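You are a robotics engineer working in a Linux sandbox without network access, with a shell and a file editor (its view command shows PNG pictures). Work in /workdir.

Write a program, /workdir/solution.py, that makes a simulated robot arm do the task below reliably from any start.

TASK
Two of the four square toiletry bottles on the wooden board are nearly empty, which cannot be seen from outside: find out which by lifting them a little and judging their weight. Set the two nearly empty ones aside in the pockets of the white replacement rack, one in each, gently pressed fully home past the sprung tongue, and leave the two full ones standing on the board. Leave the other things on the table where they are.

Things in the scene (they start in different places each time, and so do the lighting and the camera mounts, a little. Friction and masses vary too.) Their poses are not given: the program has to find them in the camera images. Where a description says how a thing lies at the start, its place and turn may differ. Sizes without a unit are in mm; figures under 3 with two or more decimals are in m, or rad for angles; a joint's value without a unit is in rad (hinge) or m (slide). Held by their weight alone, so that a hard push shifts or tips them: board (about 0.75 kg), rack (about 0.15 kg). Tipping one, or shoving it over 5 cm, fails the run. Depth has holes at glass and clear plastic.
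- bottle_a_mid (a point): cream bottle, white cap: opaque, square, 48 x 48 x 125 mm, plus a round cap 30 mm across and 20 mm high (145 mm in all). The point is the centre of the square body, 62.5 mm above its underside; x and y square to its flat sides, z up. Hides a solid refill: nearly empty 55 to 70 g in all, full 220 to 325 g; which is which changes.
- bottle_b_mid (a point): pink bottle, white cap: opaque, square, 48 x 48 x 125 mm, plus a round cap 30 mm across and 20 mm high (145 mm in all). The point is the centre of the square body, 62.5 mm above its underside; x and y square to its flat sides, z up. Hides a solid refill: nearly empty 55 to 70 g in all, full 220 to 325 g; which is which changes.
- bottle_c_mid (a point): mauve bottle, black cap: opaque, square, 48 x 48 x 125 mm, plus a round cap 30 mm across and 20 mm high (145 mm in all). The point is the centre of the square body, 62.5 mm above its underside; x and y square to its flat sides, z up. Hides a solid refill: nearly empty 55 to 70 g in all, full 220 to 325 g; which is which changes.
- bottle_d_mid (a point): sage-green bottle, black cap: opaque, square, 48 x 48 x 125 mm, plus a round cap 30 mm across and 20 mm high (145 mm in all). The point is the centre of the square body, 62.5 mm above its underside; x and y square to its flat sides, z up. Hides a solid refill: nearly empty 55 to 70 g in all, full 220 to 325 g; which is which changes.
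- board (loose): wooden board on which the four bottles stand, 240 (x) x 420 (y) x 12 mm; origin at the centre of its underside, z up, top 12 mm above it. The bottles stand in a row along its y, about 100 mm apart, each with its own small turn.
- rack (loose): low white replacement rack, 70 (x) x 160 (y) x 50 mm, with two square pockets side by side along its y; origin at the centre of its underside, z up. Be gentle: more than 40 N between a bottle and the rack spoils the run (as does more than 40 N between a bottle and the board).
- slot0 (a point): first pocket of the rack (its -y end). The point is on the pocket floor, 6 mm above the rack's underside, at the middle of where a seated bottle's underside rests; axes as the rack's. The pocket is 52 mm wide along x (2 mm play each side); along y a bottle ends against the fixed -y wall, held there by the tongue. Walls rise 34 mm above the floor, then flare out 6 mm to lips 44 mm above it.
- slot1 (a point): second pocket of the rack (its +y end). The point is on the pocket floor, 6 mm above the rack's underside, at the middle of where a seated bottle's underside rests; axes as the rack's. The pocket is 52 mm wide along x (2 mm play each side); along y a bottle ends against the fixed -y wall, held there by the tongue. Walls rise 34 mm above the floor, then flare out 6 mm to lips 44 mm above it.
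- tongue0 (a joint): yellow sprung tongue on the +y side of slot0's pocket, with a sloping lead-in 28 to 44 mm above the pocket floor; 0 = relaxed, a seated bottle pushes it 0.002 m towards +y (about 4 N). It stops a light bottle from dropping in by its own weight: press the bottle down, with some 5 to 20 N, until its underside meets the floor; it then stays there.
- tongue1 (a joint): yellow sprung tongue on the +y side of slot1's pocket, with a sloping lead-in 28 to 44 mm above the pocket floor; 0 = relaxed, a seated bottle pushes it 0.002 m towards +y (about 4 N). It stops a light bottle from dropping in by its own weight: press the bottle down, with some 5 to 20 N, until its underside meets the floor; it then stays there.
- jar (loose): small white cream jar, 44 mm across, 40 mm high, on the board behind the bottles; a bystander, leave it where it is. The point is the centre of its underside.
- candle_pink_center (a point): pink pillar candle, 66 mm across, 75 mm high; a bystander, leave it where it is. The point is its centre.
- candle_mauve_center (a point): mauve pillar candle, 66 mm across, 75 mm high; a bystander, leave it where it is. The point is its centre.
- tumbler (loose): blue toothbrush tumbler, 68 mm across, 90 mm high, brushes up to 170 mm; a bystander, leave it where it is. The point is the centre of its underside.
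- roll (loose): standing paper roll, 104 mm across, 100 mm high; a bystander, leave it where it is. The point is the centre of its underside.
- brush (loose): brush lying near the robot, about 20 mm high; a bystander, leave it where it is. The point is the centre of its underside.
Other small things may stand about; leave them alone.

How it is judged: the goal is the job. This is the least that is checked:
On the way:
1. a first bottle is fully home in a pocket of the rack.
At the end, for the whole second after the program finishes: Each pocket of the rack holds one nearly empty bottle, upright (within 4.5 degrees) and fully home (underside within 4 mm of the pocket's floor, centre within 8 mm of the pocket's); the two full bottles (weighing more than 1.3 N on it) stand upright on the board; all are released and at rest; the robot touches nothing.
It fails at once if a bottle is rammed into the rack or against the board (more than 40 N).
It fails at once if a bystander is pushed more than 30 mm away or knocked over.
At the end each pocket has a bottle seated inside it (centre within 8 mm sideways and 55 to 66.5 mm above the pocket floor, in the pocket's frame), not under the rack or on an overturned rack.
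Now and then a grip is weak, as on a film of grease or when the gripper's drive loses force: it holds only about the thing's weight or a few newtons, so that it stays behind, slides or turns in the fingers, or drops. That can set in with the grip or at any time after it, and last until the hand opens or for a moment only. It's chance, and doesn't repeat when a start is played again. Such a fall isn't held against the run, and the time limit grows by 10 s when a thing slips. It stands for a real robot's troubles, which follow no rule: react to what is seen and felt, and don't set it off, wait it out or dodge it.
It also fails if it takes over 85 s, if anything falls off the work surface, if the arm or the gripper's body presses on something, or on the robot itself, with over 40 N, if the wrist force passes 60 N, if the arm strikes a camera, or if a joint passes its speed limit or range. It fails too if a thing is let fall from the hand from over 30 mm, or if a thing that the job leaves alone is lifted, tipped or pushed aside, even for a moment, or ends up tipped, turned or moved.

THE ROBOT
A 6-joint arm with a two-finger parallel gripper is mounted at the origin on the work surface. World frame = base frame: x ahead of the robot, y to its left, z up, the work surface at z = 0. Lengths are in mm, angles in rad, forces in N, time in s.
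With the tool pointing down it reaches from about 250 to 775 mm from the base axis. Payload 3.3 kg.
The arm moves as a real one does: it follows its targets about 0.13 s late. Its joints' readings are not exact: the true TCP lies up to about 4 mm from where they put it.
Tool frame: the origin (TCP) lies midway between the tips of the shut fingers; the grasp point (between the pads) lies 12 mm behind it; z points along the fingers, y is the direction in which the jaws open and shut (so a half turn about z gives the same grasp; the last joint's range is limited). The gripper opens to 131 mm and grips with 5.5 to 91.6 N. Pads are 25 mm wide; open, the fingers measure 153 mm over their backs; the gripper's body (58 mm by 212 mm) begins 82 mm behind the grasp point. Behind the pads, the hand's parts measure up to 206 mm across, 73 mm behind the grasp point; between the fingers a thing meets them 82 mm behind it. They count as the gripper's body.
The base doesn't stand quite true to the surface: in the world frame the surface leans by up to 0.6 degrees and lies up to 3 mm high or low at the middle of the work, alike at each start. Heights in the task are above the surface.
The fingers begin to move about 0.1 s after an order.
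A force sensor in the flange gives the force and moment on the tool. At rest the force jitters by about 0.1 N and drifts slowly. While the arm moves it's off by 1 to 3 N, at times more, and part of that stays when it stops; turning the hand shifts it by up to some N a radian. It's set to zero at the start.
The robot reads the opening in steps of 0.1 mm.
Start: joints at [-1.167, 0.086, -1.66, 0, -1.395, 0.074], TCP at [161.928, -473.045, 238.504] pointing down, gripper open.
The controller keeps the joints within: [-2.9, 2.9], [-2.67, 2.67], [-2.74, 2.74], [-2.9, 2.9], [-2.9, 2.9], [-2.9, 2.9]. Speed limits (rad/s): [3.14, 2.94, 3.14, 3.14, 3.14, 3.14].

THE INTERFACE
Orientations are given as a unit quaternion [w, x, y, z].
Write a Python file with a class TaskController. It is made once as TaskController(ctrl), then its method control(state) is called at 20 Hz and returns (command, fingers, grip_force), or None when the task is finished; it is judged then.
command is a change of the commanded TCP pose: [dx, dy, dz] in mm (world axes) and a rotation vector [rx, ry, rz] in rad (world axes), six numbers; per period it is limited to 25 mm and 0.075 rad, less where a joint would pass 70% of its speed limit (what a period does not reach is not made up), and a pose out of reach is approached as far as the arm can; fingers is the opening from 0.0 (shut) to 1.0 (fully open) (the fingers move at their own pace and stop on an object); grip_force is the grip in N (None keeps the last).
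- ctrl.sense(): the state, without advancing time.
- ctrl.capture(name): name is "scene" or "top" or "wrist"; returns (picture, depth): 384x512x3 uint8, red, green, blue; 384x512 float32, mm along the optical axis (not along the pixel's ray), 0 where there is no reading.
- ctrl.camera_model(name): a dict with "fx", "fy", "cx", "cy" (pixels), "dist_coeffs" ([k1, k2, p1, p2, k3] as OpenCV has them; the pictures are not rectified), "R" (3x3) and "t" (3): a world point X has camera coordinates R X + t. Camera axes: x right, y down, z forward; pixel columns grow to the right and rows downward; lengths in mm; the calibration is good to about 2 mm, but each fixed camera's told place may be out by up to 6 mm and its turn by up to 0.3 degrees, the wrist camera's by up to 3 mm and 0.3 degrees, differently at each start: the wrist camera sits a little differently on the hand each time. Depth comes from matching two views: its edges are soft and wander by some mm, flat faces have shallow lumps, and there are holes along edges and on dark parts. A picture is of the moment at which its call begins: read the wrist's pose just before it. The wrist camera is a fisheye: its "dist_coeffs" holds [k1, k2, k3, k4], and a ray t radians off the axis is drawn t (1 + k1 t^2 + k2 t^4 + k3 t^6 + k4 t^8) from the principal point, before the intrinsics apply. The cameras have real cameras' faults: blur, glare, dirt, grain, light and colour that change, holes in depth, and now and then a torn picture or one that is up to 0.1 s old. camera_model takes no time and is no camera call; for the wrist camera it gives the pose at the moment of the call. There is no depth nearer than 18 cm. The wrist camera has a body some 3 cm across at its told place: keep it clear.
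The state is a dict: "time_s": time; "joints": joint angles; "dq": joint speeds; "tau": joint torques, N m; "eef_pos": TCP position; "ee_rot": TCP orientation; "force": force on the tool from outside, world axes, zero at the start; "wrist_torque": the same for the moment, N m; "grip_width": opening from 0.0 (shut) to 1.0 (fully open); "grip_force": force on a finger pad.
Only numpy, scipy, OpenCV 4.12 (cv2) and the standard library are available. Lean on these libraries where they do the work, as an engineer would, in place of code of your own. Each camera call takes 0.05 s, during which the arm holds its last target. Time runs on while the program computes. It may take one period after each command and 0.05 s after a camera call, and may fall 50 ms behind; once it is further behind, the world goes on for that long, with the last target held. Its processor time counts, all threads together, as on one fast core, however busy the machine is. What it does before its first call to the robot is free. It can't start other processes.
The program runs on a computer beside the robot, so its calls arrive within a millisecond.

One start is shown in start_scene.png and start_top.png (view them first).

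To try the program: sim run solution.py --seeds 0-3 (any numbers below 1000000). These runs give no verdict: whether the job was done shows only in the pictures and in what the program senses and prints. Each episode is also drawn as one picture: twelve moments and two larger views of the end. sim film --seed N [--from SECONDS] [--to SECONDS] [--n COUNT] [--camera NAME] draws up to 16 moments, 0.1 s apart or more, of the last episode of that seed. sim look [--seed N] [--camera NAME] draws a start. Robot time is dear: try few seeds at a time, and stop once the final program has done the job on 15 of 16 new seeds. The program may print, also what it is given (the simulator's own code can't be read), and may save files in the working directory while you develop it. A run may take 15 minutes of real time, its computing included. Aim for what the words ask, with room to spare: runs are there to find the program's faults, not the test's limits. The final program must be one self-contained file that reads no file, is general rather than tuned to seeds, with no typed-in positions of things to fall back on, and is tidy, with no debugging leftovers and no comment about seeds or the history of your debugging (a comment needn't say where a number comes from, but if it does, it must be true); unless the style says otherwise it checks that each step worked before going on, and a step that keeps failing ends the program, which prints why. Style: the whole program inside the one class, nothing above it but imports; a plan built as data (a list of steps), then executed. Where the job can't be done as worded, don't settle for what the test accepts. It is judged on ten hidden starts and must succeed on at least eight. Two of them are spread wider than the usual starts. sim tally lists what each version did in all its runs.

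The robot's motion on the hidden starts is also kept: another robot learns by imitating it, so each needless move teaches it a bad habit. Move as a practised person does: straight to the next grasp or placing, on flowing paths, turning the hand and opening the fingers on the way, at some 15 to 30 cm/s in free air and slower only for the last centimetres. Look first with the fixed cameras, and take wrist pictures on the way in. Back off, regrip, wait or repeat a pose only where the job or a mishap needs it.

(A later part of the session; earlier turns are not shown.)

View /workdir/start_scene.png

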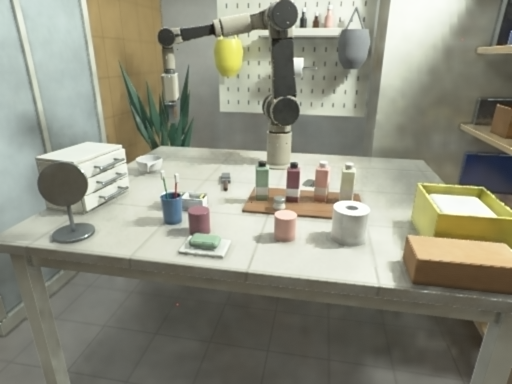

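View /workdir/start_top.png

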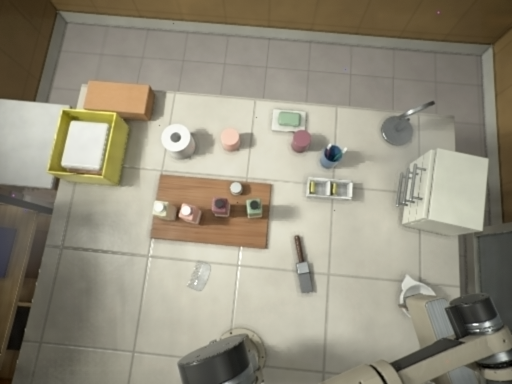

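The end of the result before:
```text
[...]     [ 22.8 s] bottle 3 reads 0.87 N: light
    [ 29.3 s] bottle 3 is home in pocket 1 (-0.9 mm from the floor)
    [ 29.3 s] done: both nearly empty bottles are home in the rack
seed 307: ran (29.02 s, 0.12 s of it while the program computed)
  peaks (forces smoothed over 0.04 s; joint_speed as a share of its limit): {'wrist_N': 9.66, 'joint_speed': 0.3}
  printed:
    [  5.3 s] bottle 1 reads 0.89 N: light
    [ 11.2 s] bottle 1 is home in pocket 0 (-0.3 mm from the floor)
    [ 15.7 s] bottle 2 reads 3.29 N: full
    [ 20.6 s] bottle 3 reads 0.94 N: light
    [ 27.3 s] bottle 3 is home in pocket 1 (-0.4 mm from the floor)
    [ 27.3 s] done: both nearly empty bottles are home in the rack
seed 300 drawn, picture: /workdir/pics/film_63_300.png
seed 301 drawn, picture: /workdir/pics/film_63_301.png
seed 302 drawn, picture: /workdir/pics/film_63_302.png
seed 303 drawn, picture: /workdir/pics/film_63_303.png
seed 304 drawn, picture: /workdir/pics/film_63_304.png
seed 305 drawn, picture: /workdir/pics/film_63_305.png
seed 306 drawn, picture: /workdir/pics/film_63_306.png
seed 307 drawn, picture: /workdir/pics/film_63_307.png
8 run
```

```bash
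cd /workdir; sim run solution.py --seeds 308-315; python3 - <<'E'
import cv2,glob,numpy as np
for n,r in (('a',range(300,308)),('b',range(308,316))):
    o=[]
    for s in r:
        im=cv2.imread(sorted(glob.glob(f'pics/film_*_{s}.png'))[-1]);t=np.hstack([cv2.resize(im[800:950,220:400],(360,300)),im[740:1040,680:1120]]);cv2.putText(t,str(s),(5,20),0,.7,(0,255,255),2);o.append(t)
    cv2.imwrite(f'pics/end_{n}.png',np.vstack([np.hstack(o[i:i+2]) for i in range(0,8,2)]))
E
```

View /workdir/pics/end_a.png

View /workdir/pics/end_b.png

```text
seed 308: ran (36.71 s, 0.11 s of it while the program computed)
  peaks (forces smoothed over 0.04 s; joint_speed as a share of its limit): {'wrist_N': 18.4, 'joint_speed': 0.35}
  printed:
    [  5.3 s] bottle 1 reads 0.81 N: light
    [ 11.6 s] bottle 1 is home in pocket 0 (-1.0 mm from the floor)
    [ 17.3 s] bottle 2 reads 2.28 N: full
    [ 22.1 s] bottle 3 reads 3.01 N: full
    [ 27.3 s] bottle 4 reads 0.90 N: light
    [ 35.0 s] bottle 4 is home in pocket 1 (-1.0 mm from the floor)
    [ 35.0 s] done: both nearly empty bottles are home in the rack
seed 309: ran (22.77 s, 0.12 s of it while the program computed)
  peaks (forces smoothed over 0.04 s; joint_speed as a share of its limit): {'wrist_N': 12.54, 'joint_speed': 0.27}
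  printed:
    [  5.0 s] bottle 1 reads 1.04 N: light
    [ 10.9 s] bottle 1 is home in pocket 0 (-0.3 mm from the floor)
    [ 15.3 s] bottle 2 reads 1.08 N: light
    [ 21.1 s] bottle 2 is home in pocket 1 (-0.3 mm from the floor)
    [ 21.1 s] done: both nearly empty bottles are home in the rack
seed 310: ran (41.42 s, 0.12 s of it while the program computed)
  peaks (forces smoothed over 0.04 s; joint_speed as a share of its limit): {'wrist_N': 18.79, 'joint_speed': 0.23}
  printed:
    [  5.9 s] bottle 1 reads 1.20 N: light
    [ 12.4 s] bottle 1 is home in pocket 0 (-0.5 mm from the floor)
    [ 17.3 s] bottle 2 reads 3.00 N: full
    [ 22.3 s] bottle 3 reads 3.02 N: full
    [ 27.5 s] weigh, bottle 4: the bottle has slipped in the fingers
    [ 31.9 s] bottle 4 reads 0.94 N: light
    [ 39.6 s] bottle 4 is home in pocket 1 (-0.6 mm from the floor)
    [ 39.6 s] done: both nearly empty bottles are home in the rack
seed 311: ran (32.13 s, 0.13 s of it while the program computed)
  peaks (forces smoothed over 0.04 s; joint_speed as a share of its limit): {'wrist_N': 12.52, 'joint_speed': 0.25}
  printed:
    [  5.8 s] bottle 1 reads 3.74 N: full
    [ 10.8 s] bottle 2 reads 1.00 N: light
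    [ 17.9 s] bottle 2 is home in pocket 0 (-0.3 mm from the floor)
    [ 23.2 s] bottle 3 reads 1.08 N: light
    [ 30.2 s] bottle 3 is home in pocket 1 (-0.1 mm from the floor)
    [ 30.2 s] done: both nearly empty bottles are home in the rack
seed 312: ran (37.06 s, 0.06 s of it while the program computed)
  peaks (forces smoothed over 0.04 s; joint_speed as a share of its limit): {'wrist_N': 12.93, 'joint_speed': 0.32}
  printed:
    [  5.5 s] bottle 1 reads 3.65 N: full
    [ 10.5 s] bottle 2 reads 0.89 N: light
    [ 17.2 s] bottle 2 is home in pocket 0 (-0.1 mm from the floor)
    [ 22.3 s] bottle 3 reads 2.74 N: full
    [ 27.4 s] bottle 4 reads 0.99 N: light
    [ 35.2 s] bottle 4 is home in pocket 1 (-0.1 mm from the floor)
    [ 35.2 s] done: both nearly empty bottles are home in the rack
seed 313: ran (41.77 s, 0.07 s of it while the program computed)
  peaks (forces smoothed over 0.04 s; joint_speed as a share of its limit): {'wrist_N': 23.38, 'joint_speed': 0.28}
  printed:
    [  5.7 s] bottle 1 reads 1.20 N: light
    [ 12.2 s] bottle 1 is home in pocket 0 (+0.0 mm from the floor)
    [ 17.4 s] bottle 2 reads 3.32 N: full
    [ 22.6 s] bottle 3 reads 3.12 N: full
    [ 27.7 s] bottle 4 reads 1.08 N: light
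    [ 27.7 s] carry, bottle 4: the grip has gone slack
    [ 40.1 s] bottle 4 is home in pocket 1 (+0.1 mm from the floor)
    [ 40.1 s] done: both nearly empty bottles are home in the rack
seed 314: ran (36.22 s, 0.07 s of it while the program computed)
  peaks (forces smoothed over 0.04 s; joint_speed as a share of its limit): {'wrist_N': 12.02, 'joint_speed': 0.35}
  printed:
    [  5.5 s] bottle 1 reads 0.99 N: light
    [ 11.8 s] bottle 1 is home in pocket 0 (-0.2 mm from the floor)
    [ 16.5 s] bottle 2 reads 3.34 N: full
    [ 21.5 s] bottle 3 reads 2.93 N: full
    [ 26.4 s] bottle 4 reads 1.10 N: light
    [ 34.5 s] bottle 4 is home in pocket 1 (-0.3 mm from the floor)
    [ 34.5 s] done: both nearly empty bottles are home in the rack
seed 315: ran (38.42 s, 0.07 s of it while the program computed)
  peaks (forces smoothed over 0.04 s; joint_speed as a share of its limit): {'wrist_N': 11.34, 'joint_speed': 0.25}
  printed:
    [  5.4 s] bottle 1 reads 1.15 N: light
    [ 10.1 s] let_go, bottle 1: the bottle is not standing straight and all the way down
    [ 14.8 s] bottle 1 is home in pocket 0 (+0.0 mm from the floor)
    [ 19.4 s] bottle 2 reads 3.73 N: full
    [ 24.3 s] bottle 3 reads 3.01 N: full
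    [ 29.3 s] bottle 4 reads 1.25 N: light
    [ 36.7 s] bottle 4 is home in pocket 1 (+0.1 mm from the floor)
    [ 36.7 s] done: both nearly empty bottles are home in the rack
seed 308 drawn, picture: /workdir/pics/film_71_308.png
seed 309 drawn, picture: /workdir/pics/film_71_309.png
seed 310 drawn, picture: /workdir/pics/film_71_310.png
seed 311 drawn, picture: /workdir/pics/film_71_311.png
seed 312 drawn, picture: /workdir/pics/film_71_312.png
seed 313 drawn, picture: /workdir/pics/film_71_313.png
seed 314 drawn, picture: /workdir/pics/film_71_314.png
seed 315 drawn, picture: /workdir/pics/film_71_315.png
8 run
```

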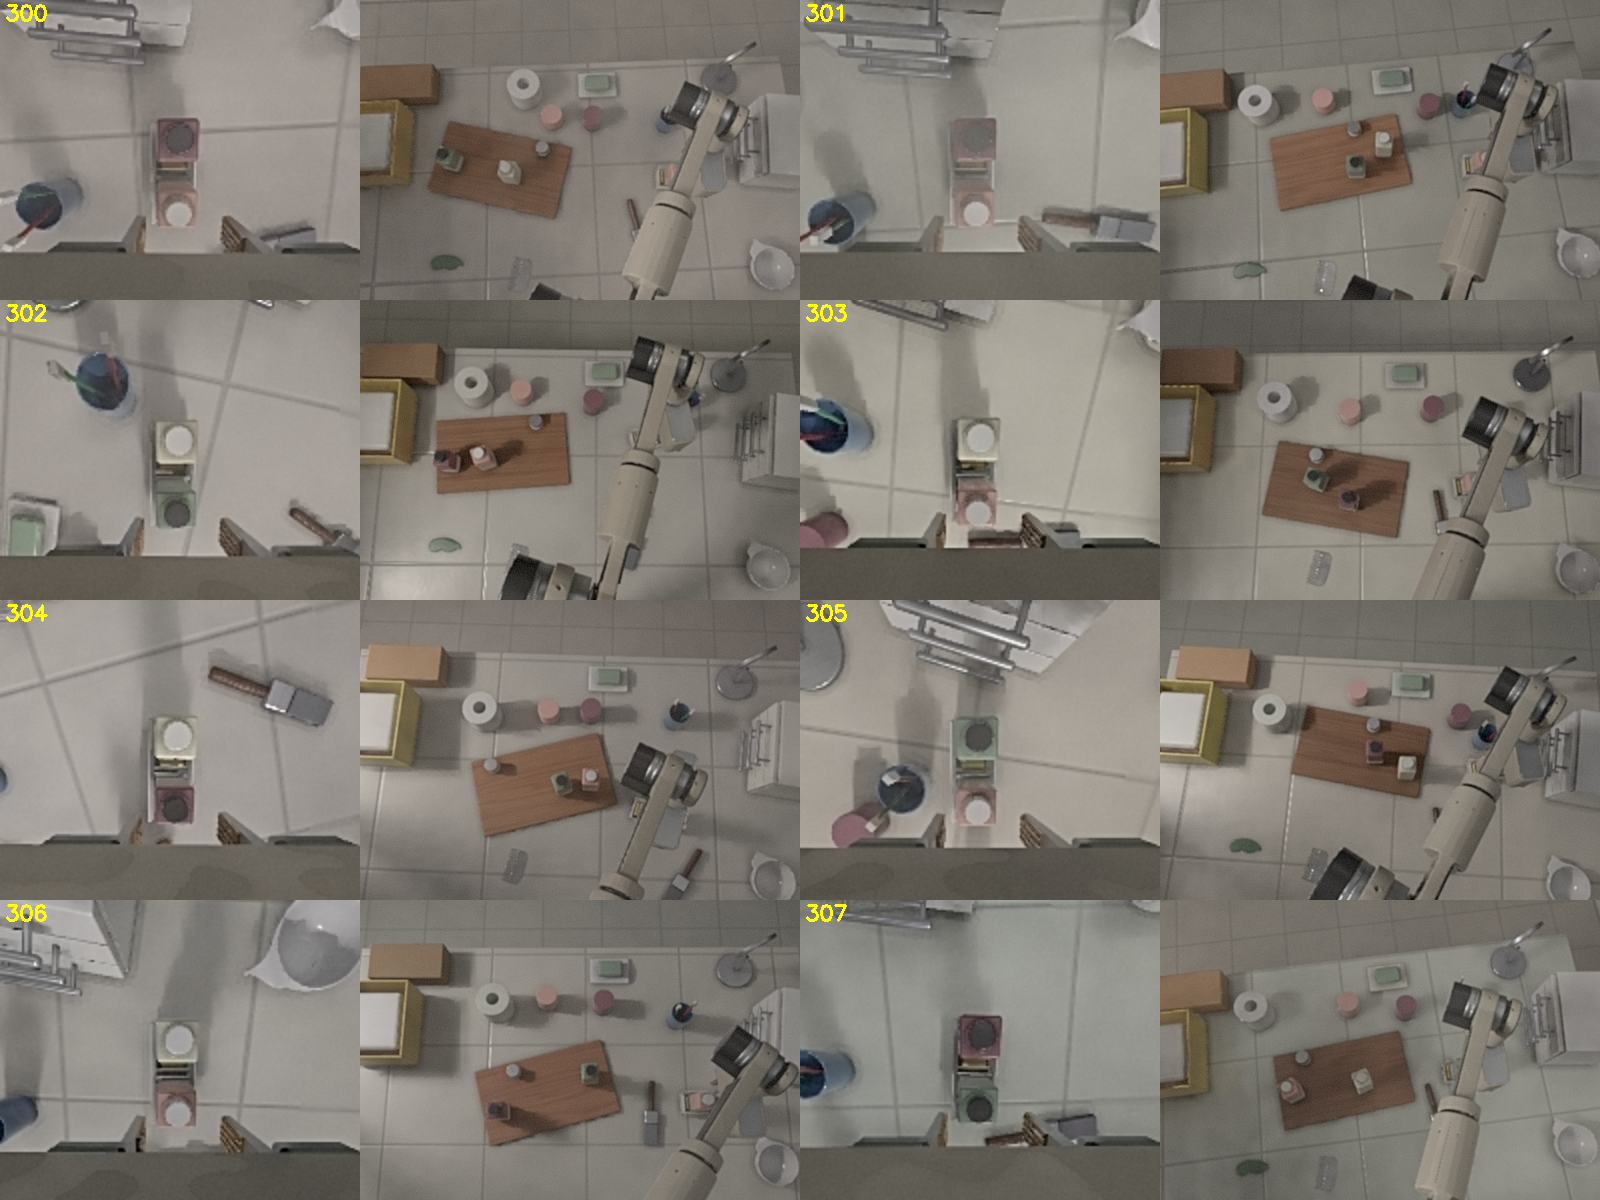

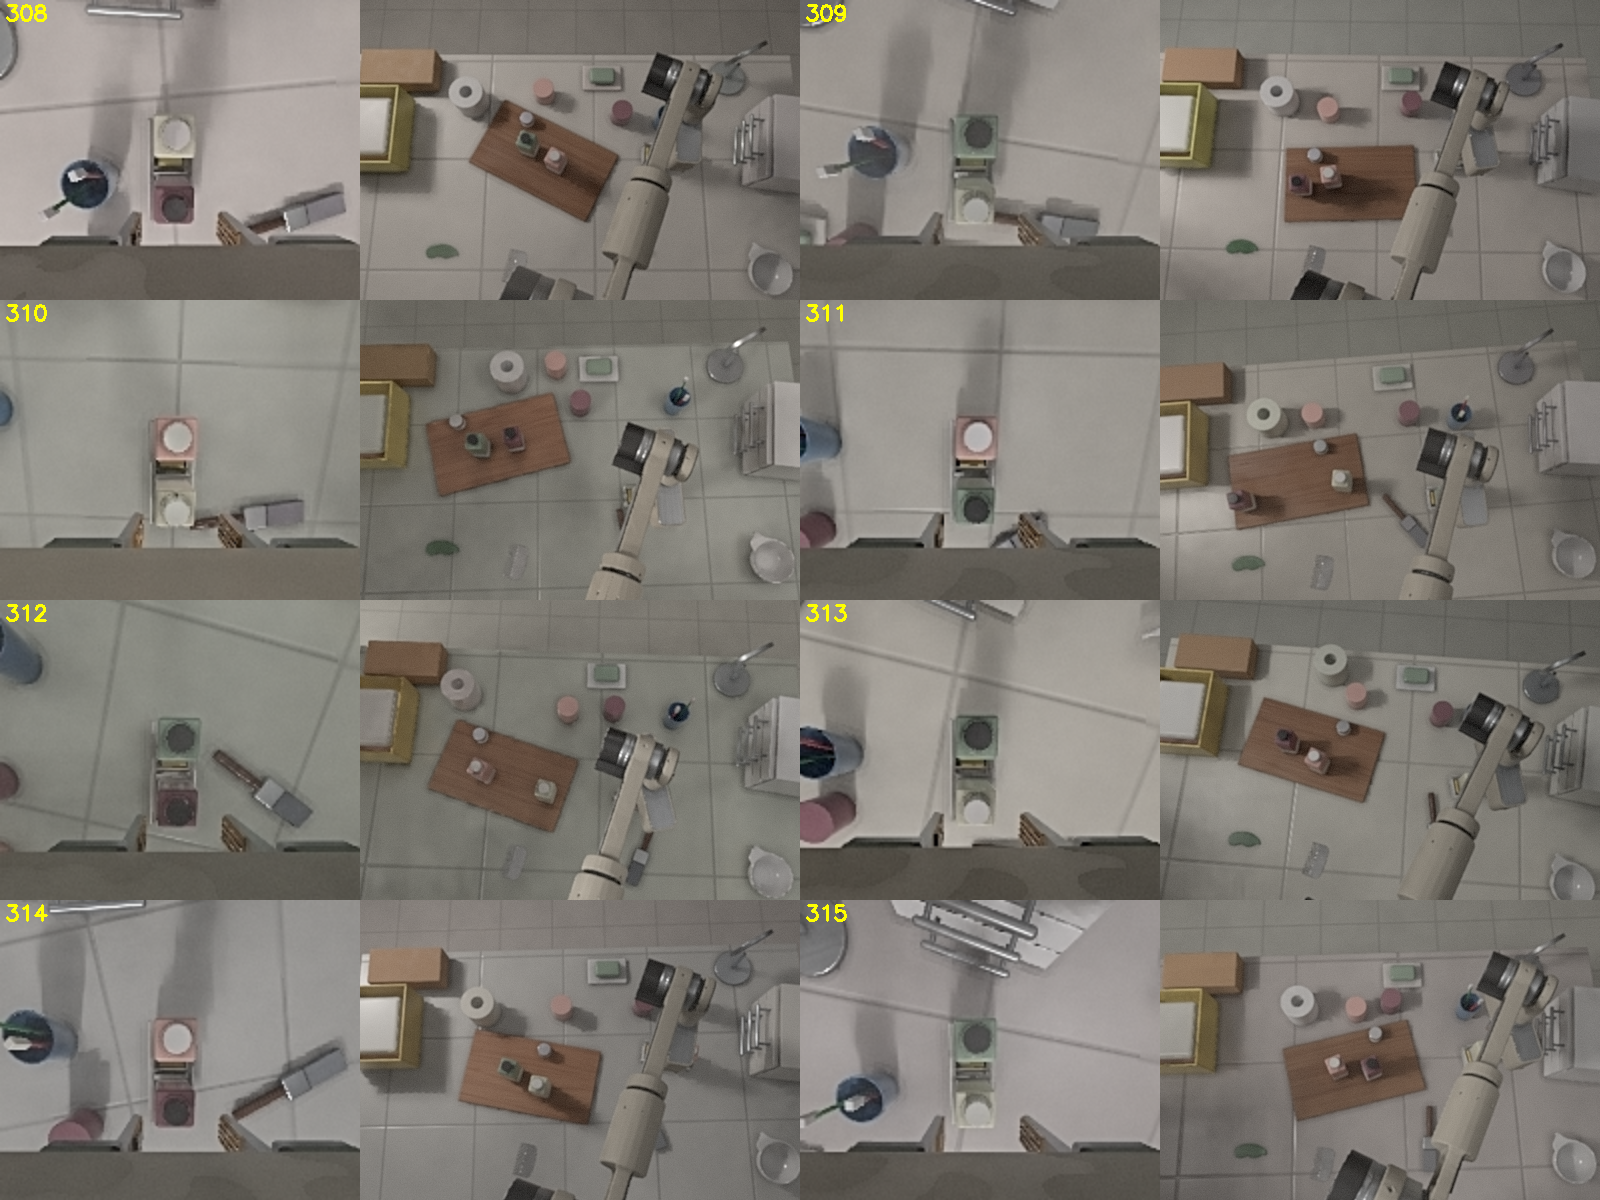

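```bash
cd /workdir; for s in 303 305 308 313; do sim film --seed $s --n 2 --camera top; done; python3 - <<'E'
import cv2,glob,numpy as np
o=[]
for s in (303,305,308,313):
    im=cv2.imread(sorted(glob.glob(f'pics/part_*_{s}.png'))[-1]);w=im.shape[1];print(im.shape)
    k=2 if im[:,-20:].mean()>5 else 3
    a,b=im[:,:w//k],im[:,w//k:2*(w//k)];o.append(cv2.resize(np.hstack([a,b,cv2.convertScaleAbs(cv2.absdiff(a,b),alpha=3)]),(1500,375)))
cv2.imwrite('pics/d.png',np.vstack(o))
E
sim tally | tail -8; md5sum solution.py; grep -nE "seed|open\(|pickle|debug" solution.py; grep -nE "^[a-zA-Z]" solution.py; wc -l solution.py
```

View /workdir/pics/d.png

```text
picture: /workdir/pics/part_3_303.png
picture: /workdir/pics/part_4_305.png
picture: /workdir/pics/part_5_308.png
picture: /workdir/pics/part_6_313.png
(450, 1200, 3)
(450, 1200, 3)
(450, 1200, 3)
(450, 1200, 3)
version 11, dev/run.py: 2 runs, on seeds 11-12; peak wrist force 12 N, highest fall 24 mm, largest shift of a thing to be left alone 730 mm
version 12, dev/run.py: 1 runs, on seeds 12; peak wrist force 12 N, highest fall 17 mm, largest shift of a thing to be left alone 638 mm
version 13, solution.py: 4 runs, on seeds 100-103; peak wrist force 21 N, highest fall 1 mm, largest shift of a thing to be left alone 622 mm
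version 14, dev/run.py: 2 runs, on seeds 101-102; peak wrist force 12 N, highest fall 0 mm, largest shift of a thing to be left alone 623 mm
version 15, solution.py: 8 runs, on seeds 200-207; peak wrist force 27 N, highest fall 0 mm, largest shift of a thing to be left alone 625 mm
version 16, dev/run.py: 2 runs, on seeds 204,207; peak wrist force 12 N, highest fall 0 mm, largest shift of a thing to be left alone 577 mm
version 17, dev/run.py: 3 runs, on seeds 3,6,207; peak wrist force 25 N, highest fall 0 mm, largest shift of a thing to be left alone 0 mm
version 18, solution.py as it stands: 16 runs, on seeds 300-315; peak wrist force 23 N, highest fall 0 mm, largest shift of a thing to be left alone 653 mm
0320b77a4b07d01af1303ee75f8b3c20  solution.py
402:    def lay_in_the_open(self, b):
1:from collections import deque
2:from types import SimpleNamespace
4:import cv2
5:import numpy as np
6:from scipy import ndimage
7:from scipy.optimize import least_squares
8:from scipy.spatial.transform import Rotation
11:class TaskController:
1027 solution.py
```

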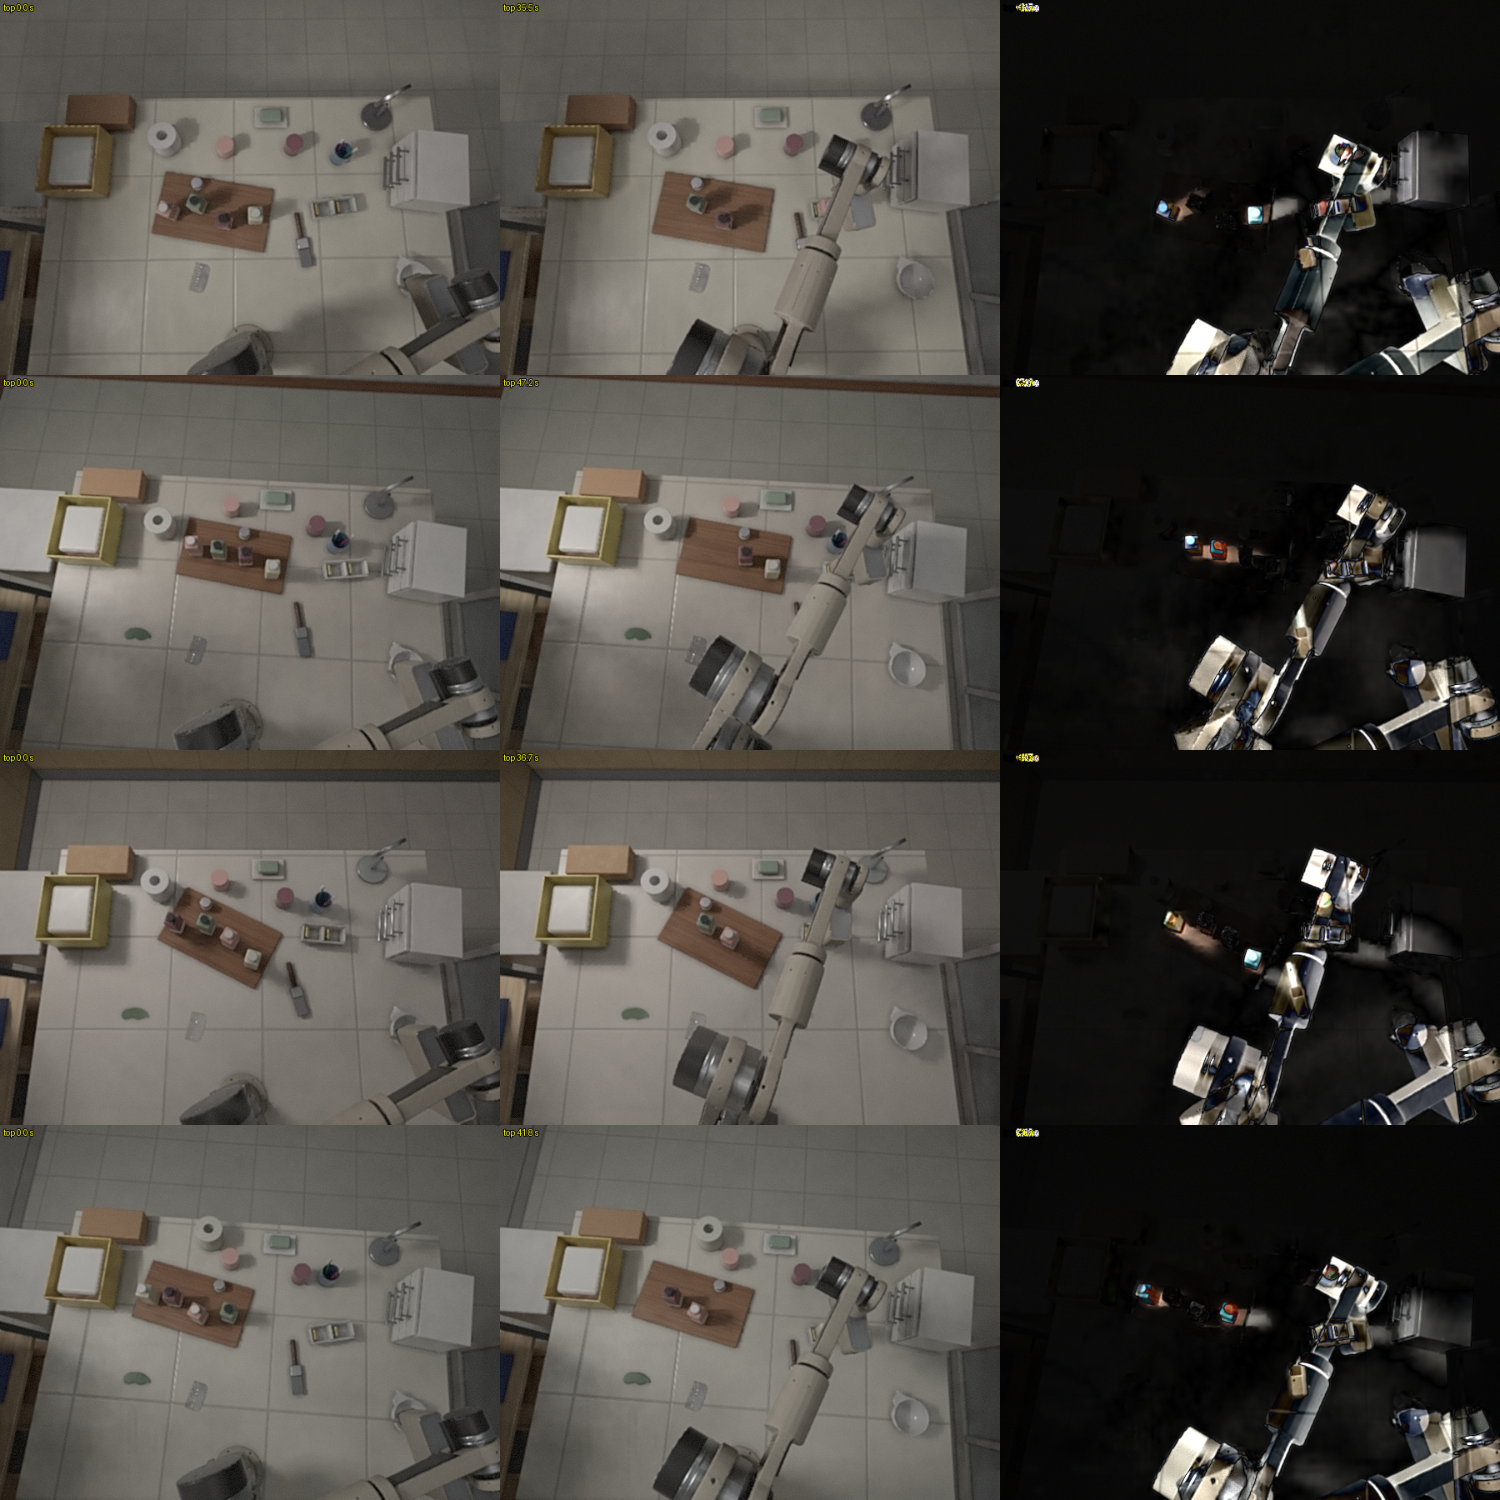

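```bash
cd /workdir; sim tally; python3 - <<'E'
import pickle,glob,numpy as np
for f in sorted(glob.glob('data/r*.pkl')):
    log=pickle.load(open(f,'rb'))[0];o=[]
    for n in '1234':
        a=[l for l in log if l[0]=='weigh'+n];p=[l for l in log if l[0]=='press'+n]
        if a and p:o.append((n,round(np.linalg.norm(a[0][1]['eef_pos']-p[-1][1]['eef_pos']))))
    print(f,o)
E
```

```text
versions 1-6: 15 runs
version 7, dev/run.py: 6 runs, on seeds 3-8; peak wrist force 23 N, highest fall 2 mm, largest shift of a thing to be left alone 558 mm
version 8, dev/run.py: 4 runs, on seeds 2,4-5,8; peak wrist force 19 N, highest fall 48 mm, largest shift of a thing to be left alone 407 mm
version 9, dev/run.py: 4 runs, on seeds 1,4,6,8; peak wrist force 19 N, highest fall 29 mm, largest shift of a thing to be left alone 569 mm
version 10, dev/run.py: 4 runs, on seeds 3,7,10-11; peak wrist force 12 N, highest fall 38 mm, largest shift of a thing to be left alone 577 mm
version 11, dev/run.py: 2 runs, on seeds 11-12; peak wrist force 12 N, highest fall 24 mm, largest shift of a thing to be left alone 730 mm
version 12, dev/run.py: 1 runs, on seeds 12; peak wrist force 12 N, highest fall 17 mm, largest shift of a thing to be left alone 638 mm
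version 13, solution.py: 4 runs, on seeds 100-103; peak wrist force 21 N, highest fall 1 mm, largest shift of a thing to be left alone 622 mm
version 14, dev/run.py: 2 runs, on seeds 101-102; peak wrist force 12 N, highest fall 0 mm, largest shift of a thing to be left alone 623 mm
version 15, solution.py: 8 runs, on seeds 200-207; peak wrist force 27 N, highest fall 0 mm, largest shift of a thing to be left alone 625 mm
version 16, dev/run.py: 2 runs, on seeds 204,207; peak wrist force 12 N, highest fall 0 mm, largest shift of a thing to be left alone 577 mm
version 17, dev/run.py: 3 runs, on seeds 3,6,207; peak wrist force 25 N, highest fall 0 mm, largest shift of a thing to be left alone 0 mm
version 18, solution.py as it stands: 16 runs, on seeds 300-315; peak wrist force 23 N, highest fall 0 mm, largest shift of a thing to be left alone 653 mm
data/r01644.pkl []
data/r05628.pkl [('2', 622), ('4', 732)]
data/r11996.pkl [('2', 493), ('4', 624)]
data/r12526.pkl [('2', 389), ('3', 408)]
data/r12638.pkl [('2', 634), ('3', 639)]
data/r12679.pkl [('3', 528), ('4', 554)]
data/r12912.pkl [('1', 446), ('3', 569)]
data/r14601.pkl [('1', 237), ('4', 465)]
data/r22958.pkl []
data/r29156.pkl [('1', 373), ('2', 366)]
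data/r29521.pkl [('2', 436), ('4', 535)]
data/r34085.pkl []
data/r39784.pkl [('3', 555), ('4', 577)]
data/r60154.pkl [('2', 373), ('4', 463)]
data/r69366.pkl [('1', 300), ('2', 319)]
```

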